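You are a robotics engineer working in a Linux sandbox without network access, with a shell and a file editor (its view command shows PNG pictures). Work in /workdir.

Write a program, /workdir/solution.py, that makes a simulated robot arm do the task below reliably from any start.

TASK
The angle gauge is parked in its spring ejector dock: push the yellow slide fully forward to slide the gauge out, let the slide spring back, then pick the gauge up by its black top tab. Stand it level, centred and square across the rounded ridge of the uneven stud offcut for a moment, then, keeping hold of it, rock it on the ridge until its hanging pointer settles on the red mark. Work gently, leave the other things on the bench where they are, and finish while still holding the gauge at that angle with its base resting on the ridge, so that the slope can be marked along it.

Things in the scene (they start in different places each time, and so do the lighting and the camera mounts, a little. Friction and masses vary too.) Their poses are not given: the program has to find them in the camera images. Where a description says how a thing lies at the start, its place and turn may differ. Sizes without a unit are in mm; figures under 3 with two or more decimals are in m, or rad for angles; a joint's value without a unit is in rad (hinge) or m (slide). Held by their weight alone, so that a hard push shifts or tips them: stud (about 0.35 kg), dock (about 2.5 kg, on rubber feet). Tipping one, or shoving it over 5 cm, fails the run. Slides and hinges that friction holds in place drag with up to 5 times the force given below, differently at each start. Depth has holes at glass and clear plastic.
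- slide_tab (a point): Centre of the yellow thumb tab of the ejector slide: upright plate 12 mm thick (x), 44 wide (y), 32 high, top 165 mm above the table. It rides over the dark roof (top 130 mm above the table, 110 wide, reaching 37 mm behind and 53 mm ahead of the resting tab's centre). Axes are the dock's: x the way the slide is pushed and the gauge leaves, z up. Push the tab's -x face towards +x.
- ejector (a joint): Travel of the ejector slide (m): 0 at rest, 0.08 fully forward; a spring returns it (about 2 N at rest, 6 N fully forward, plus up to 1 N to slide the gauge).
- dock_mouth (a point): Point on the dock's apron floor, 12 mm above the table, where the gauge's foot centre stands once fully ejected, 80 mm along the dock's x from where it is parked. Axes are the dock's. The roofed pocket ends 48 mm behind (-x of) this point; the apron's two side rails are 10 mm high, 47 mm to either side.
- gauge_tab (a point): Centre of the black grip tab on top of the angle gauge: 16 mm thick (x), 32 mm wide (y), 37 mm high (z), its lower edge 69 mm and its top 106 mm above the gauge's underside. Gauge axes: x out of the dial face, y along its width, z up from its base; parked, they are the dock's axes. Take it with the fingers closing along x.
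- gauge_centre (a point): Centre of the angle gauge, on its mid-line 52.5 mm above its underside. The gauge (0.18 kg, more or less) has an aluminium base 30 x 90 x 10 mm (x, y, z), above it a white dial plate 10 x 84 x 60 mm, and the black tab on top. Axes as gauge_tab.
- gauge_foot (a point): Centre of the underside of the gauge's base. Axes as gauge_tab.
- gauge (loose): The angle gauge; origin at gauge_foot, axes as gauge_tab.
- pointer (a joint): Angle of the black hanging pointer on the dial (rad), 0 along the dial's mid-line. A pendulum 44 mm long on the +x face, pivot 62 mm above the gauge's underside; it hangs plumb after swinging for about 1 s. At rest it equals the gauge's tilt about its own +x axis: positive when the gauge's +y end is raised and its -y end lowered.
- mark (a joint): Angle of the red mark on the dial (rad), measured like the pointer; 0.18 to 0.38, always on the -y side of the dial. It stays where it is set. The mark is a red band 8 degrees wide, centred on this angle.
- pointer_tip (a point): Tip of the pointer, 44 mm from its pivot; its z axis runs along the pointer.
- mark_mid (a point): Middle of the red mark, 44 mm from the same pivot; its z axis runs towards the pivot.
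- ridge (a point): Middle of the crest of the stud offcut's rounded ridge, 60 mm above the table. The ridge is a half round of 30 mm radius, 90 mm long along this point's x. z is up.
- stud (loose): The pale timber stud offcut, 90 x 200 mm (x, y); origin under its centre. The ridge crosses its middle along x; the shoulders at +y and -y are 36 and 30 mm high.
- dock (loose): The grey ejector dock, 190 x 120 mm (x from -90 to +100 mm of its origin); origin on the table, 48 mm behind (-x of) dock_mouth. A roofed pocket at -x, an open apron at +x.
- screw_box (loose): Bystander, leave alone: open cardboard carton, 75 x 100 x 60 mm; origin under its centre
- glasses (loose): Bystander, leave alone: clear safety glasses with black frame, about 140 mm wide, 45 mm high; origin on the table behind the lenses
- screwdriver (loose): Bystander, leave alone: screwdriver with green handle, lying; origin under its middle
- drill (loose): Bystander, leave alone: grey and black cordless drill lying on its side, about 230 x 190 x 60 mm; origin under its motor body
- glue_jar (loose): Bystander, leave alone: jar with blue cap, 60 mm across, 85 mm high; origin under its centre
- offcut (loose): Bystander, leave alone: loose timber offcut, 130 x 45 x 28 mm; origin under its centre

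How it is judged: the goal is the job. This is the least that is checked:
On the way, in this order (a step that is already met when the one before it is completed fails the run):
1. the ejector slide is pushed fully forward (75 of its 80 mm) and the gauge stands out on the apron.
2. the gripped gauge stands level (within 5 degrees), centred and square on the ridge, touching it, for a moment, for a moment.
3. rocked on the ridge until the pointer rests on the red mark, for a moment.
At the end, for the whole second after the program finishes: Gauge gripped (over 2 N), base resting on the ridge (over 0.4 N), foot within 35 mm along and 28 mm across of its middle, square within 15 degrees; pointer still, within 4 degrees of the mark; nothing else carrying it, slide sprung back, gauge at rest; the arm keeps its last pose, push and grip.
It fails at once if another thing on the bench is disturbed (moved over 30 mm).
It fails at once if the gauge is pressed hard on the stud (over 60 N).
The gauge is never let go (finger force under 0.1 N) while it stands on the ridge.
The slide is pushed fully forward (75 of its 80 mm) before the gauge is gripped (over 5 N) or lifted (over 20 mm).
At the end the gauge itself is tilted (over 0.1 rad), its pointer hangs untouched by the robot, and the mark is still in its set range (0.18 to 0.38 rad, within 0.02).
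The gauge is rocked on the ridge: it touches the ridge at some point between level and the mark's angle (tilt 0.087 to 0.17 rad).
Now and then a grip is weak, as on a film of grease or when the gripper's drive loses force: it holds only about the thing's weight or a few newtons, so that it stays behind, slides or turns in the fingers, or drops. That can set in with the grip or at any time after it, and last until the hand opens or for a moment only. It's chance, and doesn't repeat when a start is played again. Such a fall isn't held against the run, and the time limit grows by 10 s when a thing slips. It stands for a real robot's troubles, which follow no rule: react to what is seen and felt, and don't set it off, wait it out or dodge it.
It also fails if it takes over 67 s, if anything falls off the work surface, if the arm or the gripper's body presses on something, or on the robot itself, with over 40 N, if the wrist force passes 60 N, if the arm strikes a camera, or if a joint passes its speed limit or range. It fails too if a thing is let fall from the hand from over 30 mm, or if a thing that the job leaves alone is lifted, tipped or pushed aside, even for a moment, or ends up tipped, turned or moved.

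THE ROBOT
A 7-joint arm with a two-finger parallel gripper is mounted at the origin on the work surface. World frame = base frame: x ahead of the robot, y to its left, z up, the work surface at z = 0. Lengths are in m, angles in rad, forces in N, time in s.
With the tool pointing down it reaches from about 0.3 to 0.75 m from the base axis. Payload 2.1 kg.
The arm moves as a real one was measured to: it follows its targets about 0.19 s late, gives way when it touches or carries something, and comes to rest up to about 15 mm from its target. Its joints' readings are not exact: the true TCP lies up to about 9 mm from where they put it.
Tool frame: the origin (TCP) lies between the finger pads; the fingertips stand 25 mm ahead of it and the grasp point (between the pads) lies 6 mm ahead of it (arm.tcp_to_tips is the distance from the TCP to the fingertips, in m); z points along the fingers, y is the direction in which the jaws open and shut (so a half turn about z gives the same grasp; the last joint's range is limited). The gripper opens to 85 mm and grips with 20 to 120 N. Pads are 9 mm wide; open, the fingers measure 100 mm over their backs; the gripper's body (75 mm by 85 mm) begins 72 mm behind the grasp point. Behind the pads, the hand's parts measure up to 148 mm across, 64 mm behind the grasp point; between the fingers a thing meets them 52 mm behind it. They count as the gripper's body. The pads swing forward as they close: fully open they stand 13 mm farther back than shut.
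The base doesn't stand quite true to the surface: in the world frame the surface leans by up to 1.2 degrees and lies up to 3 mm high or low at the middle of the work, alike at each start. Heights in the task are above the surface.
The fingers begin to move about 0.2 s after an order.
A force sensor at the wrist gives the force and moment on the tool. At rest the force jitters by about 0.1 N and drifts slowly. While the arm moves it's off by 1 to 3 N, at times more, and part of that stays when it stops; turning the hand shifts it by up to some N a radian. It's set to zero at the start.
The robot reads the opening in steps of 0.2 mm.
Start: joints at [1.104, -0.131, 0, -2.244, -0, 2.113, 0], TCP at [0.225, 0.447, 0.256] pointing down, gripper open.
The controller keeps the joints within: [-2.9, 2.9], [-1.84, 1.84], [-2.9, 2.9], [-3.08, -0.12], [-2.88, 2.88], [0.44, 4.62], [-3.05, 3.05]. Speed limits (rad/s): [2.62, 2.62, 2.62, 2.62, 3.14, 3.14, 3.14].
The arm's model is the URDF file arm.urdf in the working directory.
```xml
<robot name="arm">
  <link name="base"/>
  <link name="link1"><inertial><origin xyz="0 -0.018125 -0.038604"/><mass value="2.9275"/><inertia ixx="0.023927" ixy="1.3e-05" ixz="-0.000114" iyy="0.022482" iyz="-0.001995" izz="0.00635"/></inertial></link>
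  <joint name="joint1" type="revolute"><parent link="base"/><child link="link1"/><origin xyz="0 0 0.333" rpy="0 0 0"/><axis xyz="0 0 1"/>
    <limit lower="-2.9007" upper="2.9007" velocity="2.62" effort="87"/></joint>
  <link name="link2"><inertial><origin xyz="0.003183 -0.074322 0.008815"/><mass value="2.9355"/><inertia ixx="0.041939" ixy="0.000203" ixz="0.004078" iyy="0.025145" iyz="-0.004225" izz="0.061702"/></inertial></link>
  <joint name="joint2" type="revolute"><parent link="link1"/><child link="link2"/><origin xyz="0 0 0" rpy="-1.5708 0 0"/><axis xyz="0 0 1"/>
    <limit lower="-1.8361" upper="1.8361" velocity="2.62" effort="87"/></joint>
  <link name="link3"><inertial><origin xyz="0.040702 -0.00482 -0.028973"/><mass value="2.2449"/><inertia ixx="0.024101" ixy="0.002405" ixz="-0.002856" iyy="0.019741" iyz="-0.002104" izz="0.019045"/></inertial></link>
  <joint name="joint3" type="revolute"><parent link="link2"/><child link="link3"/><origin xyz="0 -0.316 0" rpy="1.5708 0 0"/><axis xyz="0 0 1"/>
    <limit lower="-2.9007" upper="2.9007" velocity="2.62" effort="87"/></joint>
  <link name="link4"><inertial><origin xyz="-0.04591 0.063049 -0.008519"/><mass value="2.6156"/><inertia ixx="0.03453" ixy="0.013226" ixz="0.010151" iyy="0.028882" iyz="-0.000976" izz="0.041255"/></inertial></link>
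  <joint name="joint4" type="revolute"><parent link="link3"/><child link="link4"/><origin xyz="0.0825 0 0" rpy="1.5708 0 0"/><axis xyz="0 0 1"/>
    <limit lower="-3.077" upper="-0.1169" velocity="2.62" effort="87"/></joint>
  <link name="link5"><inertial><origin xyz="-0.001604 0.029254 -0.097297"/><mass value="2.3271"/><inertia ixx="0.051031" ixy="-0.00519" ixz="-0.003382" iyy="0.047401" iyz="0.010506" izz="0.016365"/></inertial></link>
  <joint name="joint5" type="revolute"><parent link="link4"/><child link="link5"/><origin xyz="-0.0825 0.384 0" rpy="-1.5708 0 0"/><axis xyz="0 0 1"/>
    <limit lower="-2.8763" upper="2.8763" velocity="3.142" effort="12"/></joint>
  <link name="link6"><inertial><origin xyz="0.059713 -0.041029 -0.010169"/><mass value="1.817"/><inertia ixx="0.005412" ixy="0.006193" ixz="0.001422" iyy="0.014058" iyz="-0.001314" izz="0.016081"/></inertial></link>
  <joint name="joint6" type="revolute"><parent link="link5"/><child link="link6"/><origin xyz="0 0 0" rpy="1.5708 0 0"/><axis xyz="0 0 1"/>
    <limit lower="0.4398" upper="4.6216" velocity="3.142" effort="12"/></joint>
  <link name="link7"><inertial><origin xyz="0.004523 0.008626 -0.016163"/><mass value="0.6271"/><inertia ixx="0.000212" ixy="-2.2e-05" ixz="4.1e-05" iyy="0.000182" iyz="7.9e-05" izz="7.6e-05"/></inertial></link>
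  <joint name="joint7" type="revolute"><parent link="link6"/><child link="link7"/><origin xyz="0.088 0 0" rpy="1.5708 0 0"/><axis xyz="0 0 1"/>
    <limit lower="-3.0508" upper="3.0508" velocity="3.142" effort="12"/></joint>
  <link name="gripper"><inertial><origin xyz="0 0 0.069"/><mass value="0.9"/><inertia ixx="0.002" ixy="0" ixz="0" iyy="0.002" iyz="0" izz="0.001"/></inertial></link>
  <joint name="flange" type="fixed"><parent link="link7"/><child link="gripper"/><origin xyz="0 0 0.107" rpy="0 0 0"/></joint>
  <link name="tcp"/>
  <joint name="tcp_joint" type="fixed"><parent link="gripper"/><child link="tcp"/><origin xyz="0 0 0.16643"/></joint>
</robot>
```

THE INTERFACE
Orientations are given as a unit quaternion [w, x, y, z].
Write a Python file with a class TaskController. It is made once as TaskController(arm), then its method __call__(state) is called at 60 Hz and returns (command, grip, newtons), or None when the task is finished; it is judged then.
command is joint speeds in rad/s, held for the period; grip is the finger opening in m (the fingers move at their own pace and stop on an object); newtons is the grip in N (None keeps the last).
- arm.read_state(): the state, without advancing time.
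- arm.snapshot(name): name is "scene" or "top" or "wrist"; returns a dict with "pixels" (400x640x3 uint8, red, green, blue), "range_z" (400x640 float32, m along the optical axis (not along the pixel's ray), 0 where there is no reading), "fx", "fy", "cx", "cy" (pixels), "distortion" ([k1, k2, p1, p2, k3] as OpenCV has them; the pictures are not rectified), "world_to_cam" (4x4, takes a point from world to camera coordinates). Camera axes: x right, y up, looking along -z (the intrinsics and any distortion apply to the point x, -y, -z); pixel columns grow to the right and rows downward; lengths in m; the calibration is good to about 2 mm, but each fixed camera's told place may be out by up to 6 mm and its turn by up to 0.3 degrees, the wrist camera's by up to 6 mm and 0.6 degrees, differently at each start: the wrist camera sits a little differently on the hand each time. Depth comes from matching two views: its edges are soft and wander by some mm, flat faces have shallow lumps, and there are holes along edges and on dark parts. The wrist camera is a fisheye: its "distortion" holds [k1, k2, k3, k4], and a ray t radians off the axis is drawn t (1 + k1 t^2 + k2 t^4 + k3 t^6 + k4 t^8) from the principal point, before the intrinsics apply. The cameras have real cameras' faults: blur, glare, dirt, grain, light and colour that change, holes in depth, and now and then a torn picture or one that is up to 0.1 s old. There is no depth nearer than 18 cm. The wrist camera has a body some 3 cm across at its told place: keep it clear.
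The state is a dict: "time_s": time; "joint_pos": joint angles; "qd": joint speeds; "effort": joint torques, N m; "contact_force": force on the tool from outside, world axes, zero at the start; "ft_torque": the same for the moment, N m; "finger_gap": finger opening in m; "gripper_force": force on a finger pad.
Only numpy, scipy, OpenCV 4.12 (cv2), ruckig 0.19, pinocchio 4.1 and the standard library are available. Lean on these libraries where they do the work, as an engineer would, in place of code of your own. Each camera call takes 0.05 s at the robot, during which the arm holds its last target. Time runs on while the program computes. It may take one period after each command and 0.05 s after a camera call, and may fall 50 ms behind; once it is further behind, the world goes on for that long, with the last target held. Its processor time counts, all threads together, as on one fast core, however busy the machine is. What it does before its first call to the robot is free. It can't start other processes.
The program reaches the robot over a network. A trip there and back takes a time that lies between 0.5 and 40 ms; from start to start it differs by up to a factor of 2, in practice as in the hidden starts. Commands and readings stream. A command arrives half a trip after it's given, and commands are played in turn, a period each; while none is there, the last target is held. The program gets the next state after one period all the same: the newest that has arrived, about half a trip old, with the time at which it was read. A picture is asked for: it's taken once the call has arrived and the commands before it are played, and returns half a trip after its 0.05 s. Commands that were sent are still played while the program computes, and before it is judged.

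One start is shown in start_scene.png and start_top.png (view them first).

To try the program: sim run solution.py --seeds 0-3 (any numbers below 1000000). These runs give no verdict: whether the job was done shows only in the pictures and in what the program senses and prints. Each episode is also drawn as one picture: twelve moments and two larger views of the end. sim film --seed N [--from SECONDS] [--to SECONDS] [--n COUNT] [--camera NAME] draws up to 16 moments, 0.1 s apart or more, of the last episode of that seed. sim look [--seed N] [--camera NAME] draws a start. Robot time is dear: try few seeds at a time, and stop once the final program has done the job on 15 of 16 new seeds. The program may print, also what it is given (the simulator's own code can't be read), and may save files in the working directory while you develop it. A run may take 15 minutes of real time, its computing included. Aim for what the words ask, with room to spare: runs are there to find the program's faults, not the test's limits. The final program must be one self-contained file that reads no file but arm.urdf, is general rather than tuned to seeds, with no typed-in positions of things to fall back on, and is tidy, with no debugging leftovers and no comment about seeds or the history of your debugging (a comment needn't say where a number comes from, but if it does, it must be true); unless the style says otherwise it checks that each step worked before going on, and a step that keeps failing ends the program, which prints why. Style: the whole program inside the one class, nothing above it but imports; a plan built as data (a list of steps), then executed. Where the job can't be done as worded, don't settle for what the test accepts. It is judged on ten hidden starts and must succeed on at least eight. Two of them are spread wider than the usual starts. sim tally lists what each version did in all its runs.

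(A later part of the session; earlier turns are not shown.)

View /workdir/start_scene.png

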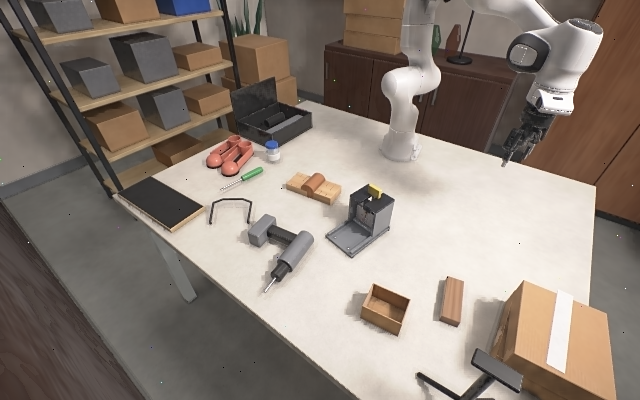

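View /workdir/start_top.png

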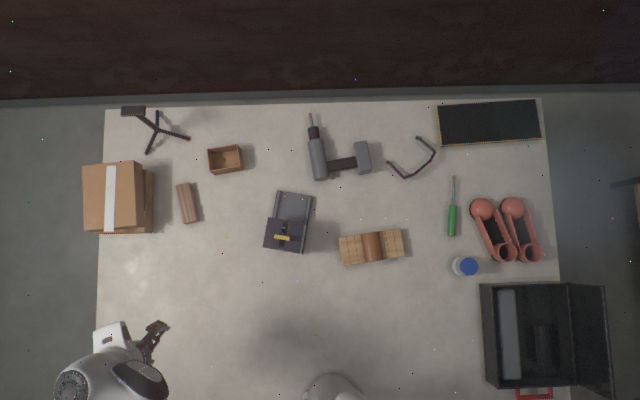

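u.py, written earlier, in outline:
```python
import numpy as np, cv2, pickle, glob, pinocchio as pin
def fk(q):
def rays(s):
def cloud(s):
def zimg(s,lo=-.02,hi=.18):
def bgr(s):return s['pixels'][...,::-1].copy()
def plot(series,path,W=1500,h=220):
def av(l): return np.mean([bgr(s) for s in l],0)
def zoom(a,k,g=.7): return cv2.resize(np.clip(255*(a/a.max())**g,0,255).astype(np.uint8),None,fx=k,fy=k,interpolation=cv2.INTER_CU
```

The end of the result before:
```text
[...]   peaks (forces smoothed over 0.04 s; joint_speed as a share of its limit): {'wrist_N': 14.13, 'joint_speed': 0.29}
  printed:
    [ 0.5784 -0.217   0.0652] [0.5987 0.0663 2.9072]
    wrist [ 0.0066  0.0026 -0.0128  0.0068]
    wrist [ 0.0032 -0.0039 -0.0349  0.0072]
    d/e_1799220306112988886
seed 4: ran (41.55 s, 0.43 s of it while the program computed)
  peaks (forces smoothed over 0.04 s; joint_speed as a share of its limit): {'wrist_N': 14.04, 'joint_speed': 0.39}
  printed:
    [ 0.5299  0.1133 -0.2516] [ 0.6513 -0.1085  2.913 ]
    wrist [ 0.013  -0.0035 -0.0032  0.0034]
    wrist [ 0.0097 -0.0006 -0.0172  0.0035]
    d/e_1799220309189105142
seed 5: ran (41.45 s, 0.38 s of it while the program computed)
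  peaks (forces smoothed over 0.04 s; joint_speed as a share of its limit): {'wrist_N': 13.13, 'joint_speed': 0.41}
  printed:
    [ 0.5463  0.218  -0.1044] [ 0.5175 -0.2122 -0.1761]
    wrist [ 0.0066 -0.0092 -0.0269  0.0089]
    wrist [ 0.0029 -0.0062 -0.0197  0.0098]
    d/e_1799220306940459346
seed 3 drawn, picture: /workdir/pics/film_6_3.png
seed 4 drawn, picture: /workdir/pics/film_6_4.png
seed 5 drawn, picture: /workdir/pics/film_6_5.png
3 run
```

```bash
cd /workdir; mv d/e_1799220306112988886 d/s3; mv d/e_1799220309189105142 d/s4; mv d/e_1799220306940459346 d/s5; cat >> u.py <<'E'
def ld(s,k):return pickle.load(open(f'd/{s}/{k}.pkl','rb'))
E
cat > pl.py <<'E'
from u import *
import sys
L=ld(sys.argv[1],'log')['log']
if len(sys.argv)>2:L=[l for l in L if float(sys.argv[2])<l['time_s']<float(sys.argv[3])]
t=[l['time_s'] for l in L]
Tm=np.array([fk(l['joint_pos']) for l in L]);Tr=np.array([fk(l['q']) for l in L])
sh=lambda A:np.concatenate([A[:1].repeat(7,0),A[:-7]])
plot([('pos',t,Tm[:,:3,3]-Tm[-1,:3,3]),('meas-ref(delayed) mm',t,1e3*(Tm-sh(Tr))[:,:3,3]),('rot err deg',t,[57.3*pin.log3(a[:3,:3]@b[:3,:3].T) for a,b in zip(Tm,sh(Tr))]),('integ',t,[l['b'] for l in L]),('F',t,[l['contact_force'] for l in L]),('ff',t,[l['ff'] for l in L]),('gap,gf',t,[[1e3*l['finger_gap'],l['gripper_force']] for l in L])],'m.png')
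E
python pl.py s4; python -c "
from u import *
c=lambda s,k,x,y,r=40:zoom(av(ld(s,k+'_wrist'))[y-r:y+r,x-r:x+r],5)
cv2.imwrite('m2.png',np.vstack([np.hstack([c(s,k,340,220) for k in ('closed','lift','touch','rock')]) for s in('s3','s4','s5')]))
"
```

View /workdir/m.png

View /workdir/m2.png

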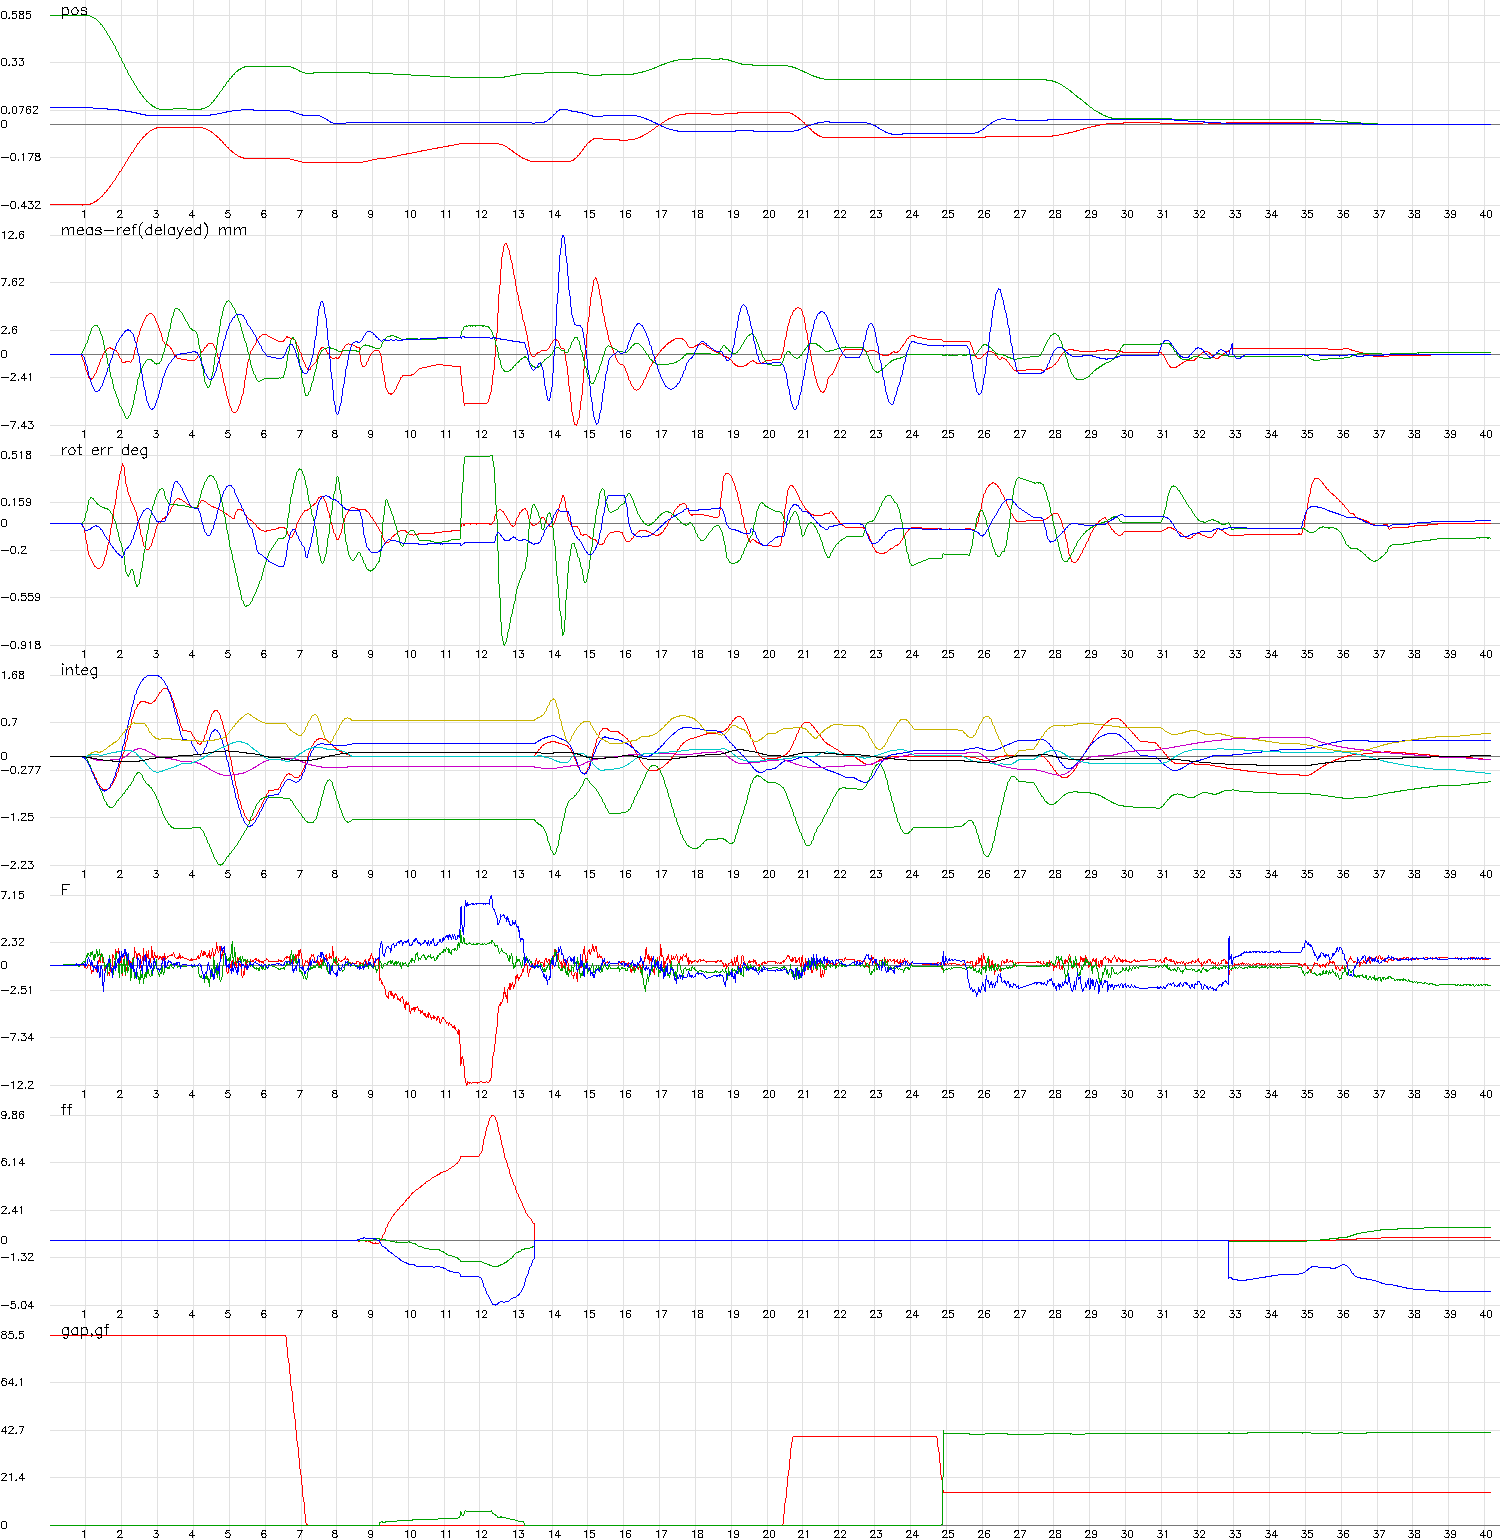

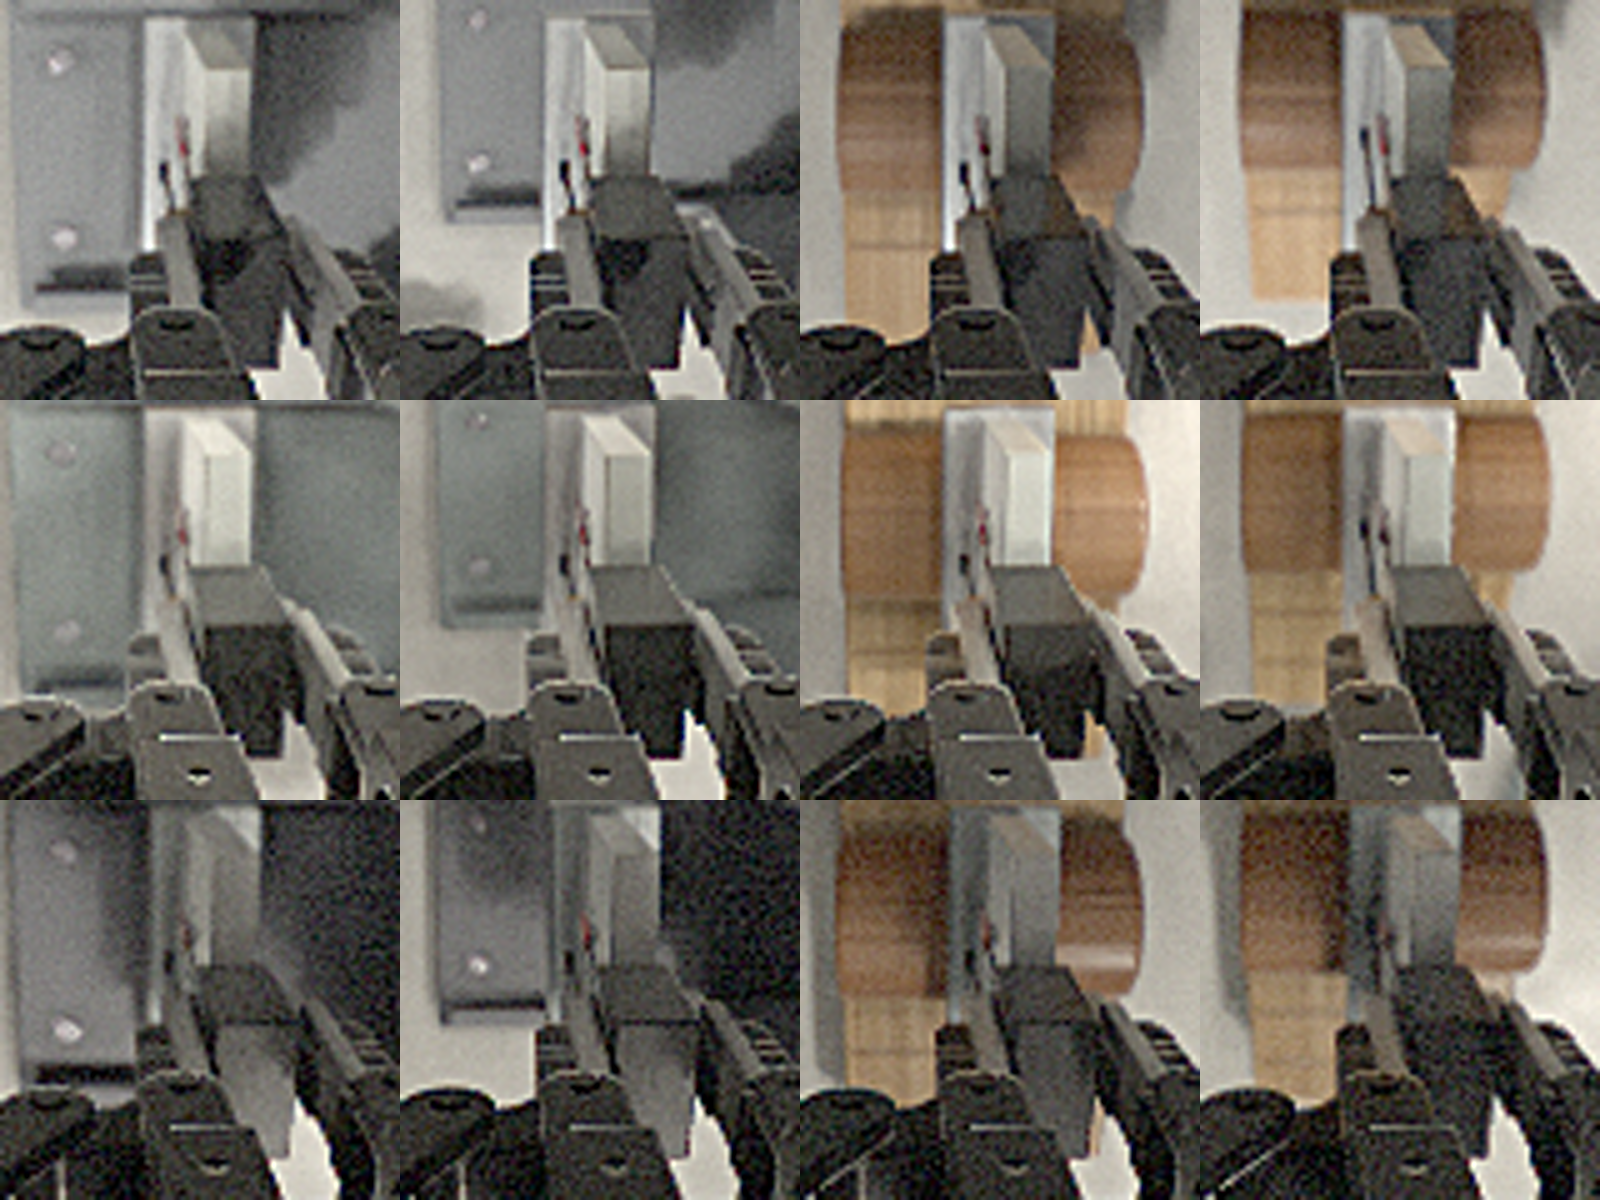

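```bash
cd /workdir; python -c "
from u import *
def dz(s,k):
    w=ld(s,k+'_wrist')[0];r=w['range_z'][170:250,300:380];im=cv2.applyColorMap(np.clip((r-.17)/.12*255,0,255).astype(np.uint8),cv2.COLORMAP_TURBO);im[r==0]=0
    return cv2.resize(im,None,fx=5,fy=5,interpolation=0)
cv2.imwrite('m2.png',np.vstack([np.hstack([dz(s,k) for k in ('over','closed','lift','rock')]) for s in('s3','s4','s5')]))
def rect(s,k):
    w=ld(s,k+'_wrist');Dk=ld(s,'log')['o']['Dk'];z,y=np.mgrid[.11:-.01:-.0004,-.06:.06:.0004]
    P=np.stack([0*y+.053,y,z+.012],-1)@Dk[:3,:3].T+Dk[:3,3];uv=proj(w[0],P).astype(np.float32)
    return zoom(cv2.remap(av(w).astype(np.float32),uv[...,0],uv[...,1],cv2.INTER_CUBIC).clip(0),1.3)
cv2.imwrite('m.png',np.vstack([np.hstack([rect(s,k) for s in('s3','s4','s5')]) for k in ('v2','v1')]))
"
```

View /workdir/m.png

View /workdir/m2.png

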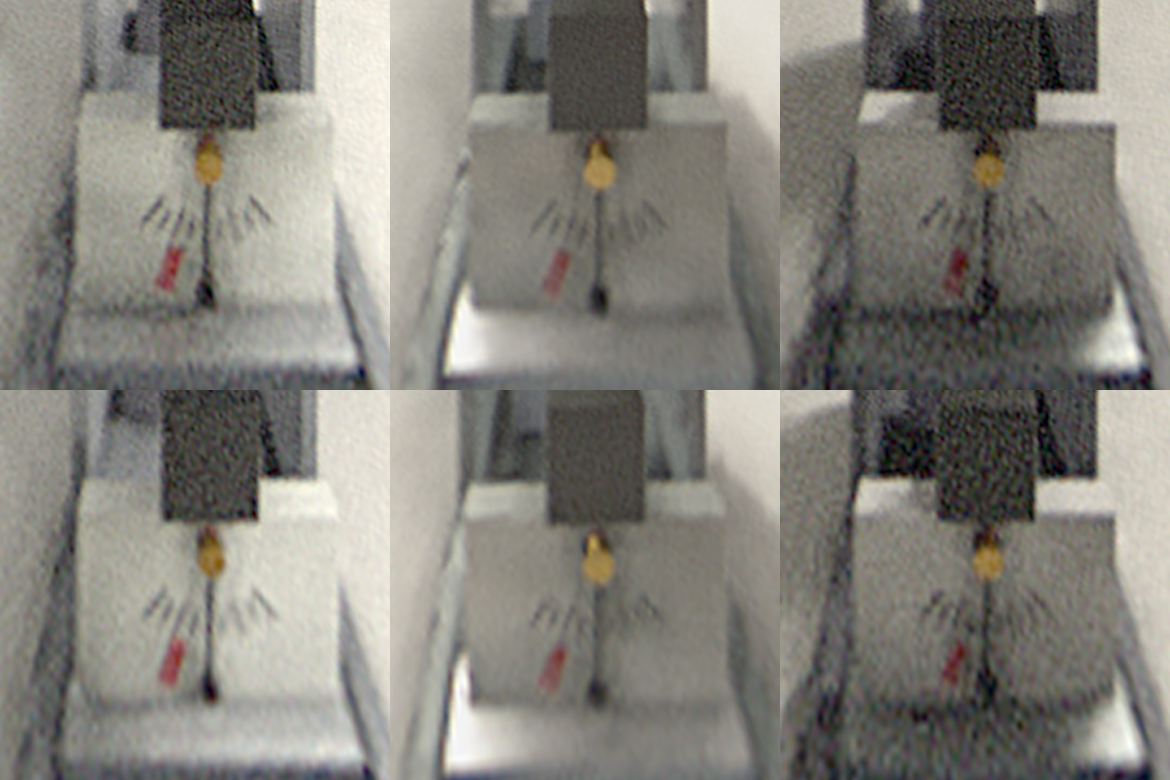

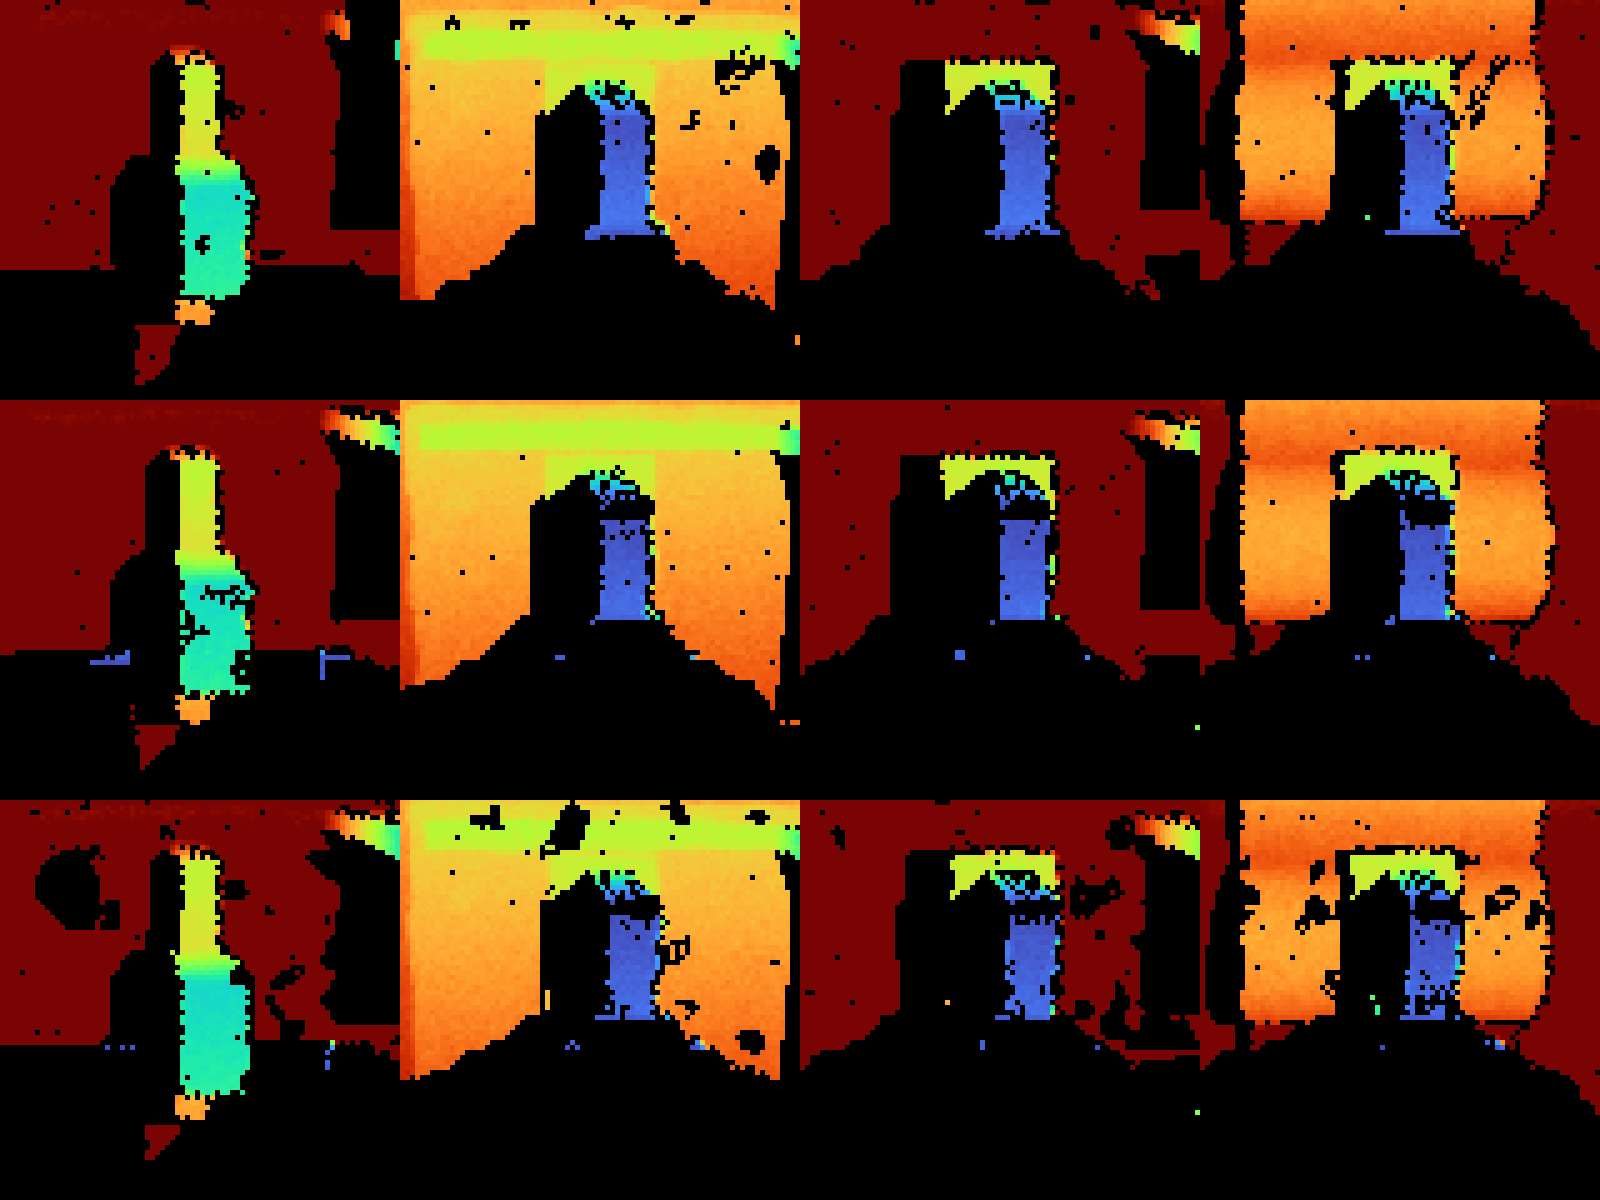

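```bash
cd /workdir; cat > al.py <<'E'
from u import *
import itertools
from scipy.spatial.transform import Rotation as Rot
def H(p=(0,0,0),r=(0,0,0)):
    T=np.eye(4);T[:3,:3]=pin.exp3(np.array(r,float));T[:3,3]=p;return T
def ap(T,P):return P@T[:3,:3].T+T[:3,3]
inv=np.linalg.inv
GAUGE=np.array([[[-15,-45,0],[15,45,10]],[[-5,-42,10],[5,42,70]],[[-8,-16,69],[8,16,106]]])/1e3
def merge(l):
    s=dict(l[0]);s['img']=np.mean([x['pixels'] for x in l],0).astype(np.float32)
    z=np.array([x['range_z'] for x in l]);s['range_z']=z.sum(0)/np.maximum((z>0).sum(0),1);return s
def samples(boxes):
    E,T,Fp,Fn=[],[],[],[]
    for lo,hi in boxes:
        for a in range(3):
            b,c=(a+1)%3,(a+2)%3;n=max(1,round((hi[a]-lo[a])/.005))
            for pb,pc,u in itertools.product((lo[b],hi[b]),(lo[c],hi[c]),(np.arange(n)+.5)/n):
                p=np.zeros(3);p[[a,b,c]]=lo[a]+u*(hi[a]-lo[a]),pb,pc;E.append(p);T.append(np.eye(3)[a])
            g=[np.linspace(lo[k]+.0025,hi[k]-.0025,max(2,round((hi[k]-lo[k])/.003))) for k in(b,c)]
            for (pa,sg),pb,pc in itertools.product(((lo[a],-1),(hi[a],1)),*g):
                p=np.zeros(3);p[[a,b,c]]=pa,pb,pc;Fp.append(p);Fn.append(sg*np.eye(3)[a])
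    return map(np.array,(E,T,Fp,Fn))
def visible(P,eye,boxes):
    d=(eye-P)[:,None]+1e-12;a=(boxes[:,0]+1e-4-P[:,None])/d;b=(boxes[:,1]-1e-4-P[:,None])/d
    near,far=np.minimum(a,b).max(2),np.maximum(a,b).min(2)
    return ~((near<far)&(far>0)).any(1)
def px(s,C):return proj(dict(s,world_to_cam=np.eye(4)),C)
def align(s,boxes,T0,sig,reach=(6,4,2.5,2),hide=None,depth=True,dbg=None):
    E,Tn,Fp,Fn=samples(boxes);x=np.zeros(6);img=cv2.GaussianBlur(s['img'],(0,0),.6);R=rays(s);W=s['world_to_cam']
    pose=lambda x:W@T0@H(x[:3],x[3:])
    for r in reach:
        C=pose(x);eye=inv(C)[:3,3];k=visible(E,eye,boxes)
        if hide is not None:k&=visible(ap(hide[0]@inv(W)@C,E),(hide[0]@inv(W))[:3,3],hide[1])
        P=E[k];uv=px(s,ap(C,P));t=px(s,ap(C,P+.002*Tn[k]))-uv;n=t[:,::-1]*[1,-1]/np.linalg.norm(t,axis=1)[:,None]
        o=np.arange(-r-1,r+1.01,.25)
        g=(uv[:,None,None]+o[None,:,None,None]*n[:,None,None]+np.linspace(-1,1,5)[None,None,:,None]*t[:,None,None]).astype(np.float32)
        pr=cv2.remap(img,g.reshape(len(P),-1,2),None,cv2.INTER_CUBIC).reshape(len(P),len(o),5,3).mean(2)
        gr=np.linalg.norm(pr[:,4:]-pr[:,:-4],axis=2);oo=o[2:-2]
        pk=(gr[:,1:-1]>=gr[:,2:])&(gr[:,1:-1]>gr[:,:-2]);sc=pk*gr[:,1:-1]*np.exp(-.5*(oo[1:-1]/(.7*r))**2)
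        i=sc.argmax(1)+1;j=np.arange(len(P));a,b,c=gr[j,i-1],gr[j,i],gr[j,i+1]
        off=oo[i]+.25*np.clip(.5*(a-c)/(a-2*b+c-1e-9),-1,1);we=(sc.max(1)>0)*b*b/(b*b+12**2)
        hit=uv+off[:,None]*n
        to=eye-Fp;kf=visible(Fp,eye,boxes)&((to*Fn).sum(1)>.45*np.linalg.norm(to,axis=1))&depth
        u,v=np.clip(np.rint(px(s,ap(C,Fp[kf]))).astype(int),0,[639,399]).T;z=s['range_z'][v,u];Q=R[v,u]*z[:,None];gd=z>0
        Q,Pf,Nf=Q[gd],Fp[kf][gd],Fn[kf][gd]
        def res(x):
            C=pose(x);return np.r_[((px(s,ap(C,P))-hit)*n).sum(1)/.5,((ap(inv(C),Q)-Pf)*Nf).sum(1)/.001]
        w0=np.r_[we,np.full(len(Q),.4)]
        for _ in range(3):
            e=res(x);J=np.array([(res(x+d)-e)/1e-5 for d in np.eye(6)*1e-5]).T
            w=w0/(1+(e/(.6*r))**2)**2;A=J.T@(w[:,None]*J)+np.diag(1/np.square(sig))
            x=x-np.linalg.solve(A,J.T@(w*e)+x/np.square(sig))
    e=res(x)
    if dbg is not None:
        c=np.rint(uv.mean(0)).astype(int);h=dbg[0];K=400//(2*h);im=zoom(s['img'][c[1]-h:c[1]+h,c[0]-h:c[0]+h,::-1],K)
        for p,q,ww in zip(px(s,ap(pose(x),P)),hit,w):
            cv2.circle(im,tuple(((p-c+h+.5)*K).astype(int)),1,(0,255,0),-1)
            if ww>.3:cv2.circle(im,tuple(((q-c+h+.5)*K).astype(int)),1,(0,0,255),-1)
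        dbg.append(im)
    return T0@H(x[:3],x[3:]),x,(w[:len(P)].mean(),w[len(P):].sum()/.4,len(Q)),np.sqrt(np.diag(inv(A)))
def fingers(gap,th=.007):
    tip=.025-.013*(gap/.085)**2
    return np.array([[[-.0045,gap/2,tip-.03],[.0045,gap/2+th,tip]],[[-.0045,-gap/2-th,tip-.03],[.0045,-gap/2,tip]]])
if __name__=='__main__':
    L=[ld(s,'start_wrist') for s in('s3','s4','s5')]+[[dict(w,st=d['st']) for w in d['wrist']] for d in [pickle.load(open(f,'rb')) for f in sorted(glob.glob('d/p_*'))]]
    ims=[]
    for l in L:
        s=merge(l);T=fk(s['st']['joint_pos']);B=fingers(.085)
        _,x,q,sd=align(s,B,T,[.004]*3+[1e-4]*3,(8,6,4,2.5,2),depth=False);print(x*1e3,q,sd*1e3)
        im=zoom(s['img'][215:275,280:430,::-1],8);E=list(samples(B))[0];E=E[visible(E,inv(s['world_to_cam']@T)[:3,3],B)]
        for p in proj(s,ap(T@H(x[:3]),E)):cv2.circle(im,tuple(((p-[280,215]+.5)*8).astype(int)),2,(0,255,0),-1)
        ims.append(im)
    cv2.imwrite('m.png',np.vstack(ims[:3]))
E
python al.py
```

View /workdir/m.png

```text
[-1.8111 -0.7347 -2.5748 -0.0005  0.0003 -0.0002] (np.float64(0.45016534733080604), np.float64(0.0), 0) [0.2037 0.119  0.7109 0.1    0.1    0.1   ]
[-4.1555  0.5977 -1.1577 -0.0005  0.0004 -0.0006] (np.float64(0.5331047934761853), np.float64(0.0), 0) [0.1705 0.1091 0.6498 0.1    0.1    0.1   ]
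[ 1.8289 -0.2528 -1.7572  0.0003  0.      0.0002] (np.float64(0.3647833534034518), np.float64(0.0), 0) [0.228  0.1218 0.7054 0.1    0.1    0.1   ]
[ 3.1777 -1.3857 -0.4236 -0.0001  0.0002  0.    ] (np.float64(0.45634065221797787), np.float64(0.0), 0) [0.2152 0.1191 0.7334 0.1    0.1    0.1   ]
[ 1.0846  3.3845 -1.3028 -0.0006  0.0003 -0.0001] (np.float64(0.4354250852502794), np.float64(0.0), 0) [0.2063 0.1191 0.7851 0.1    0.1    0.1   ]
```

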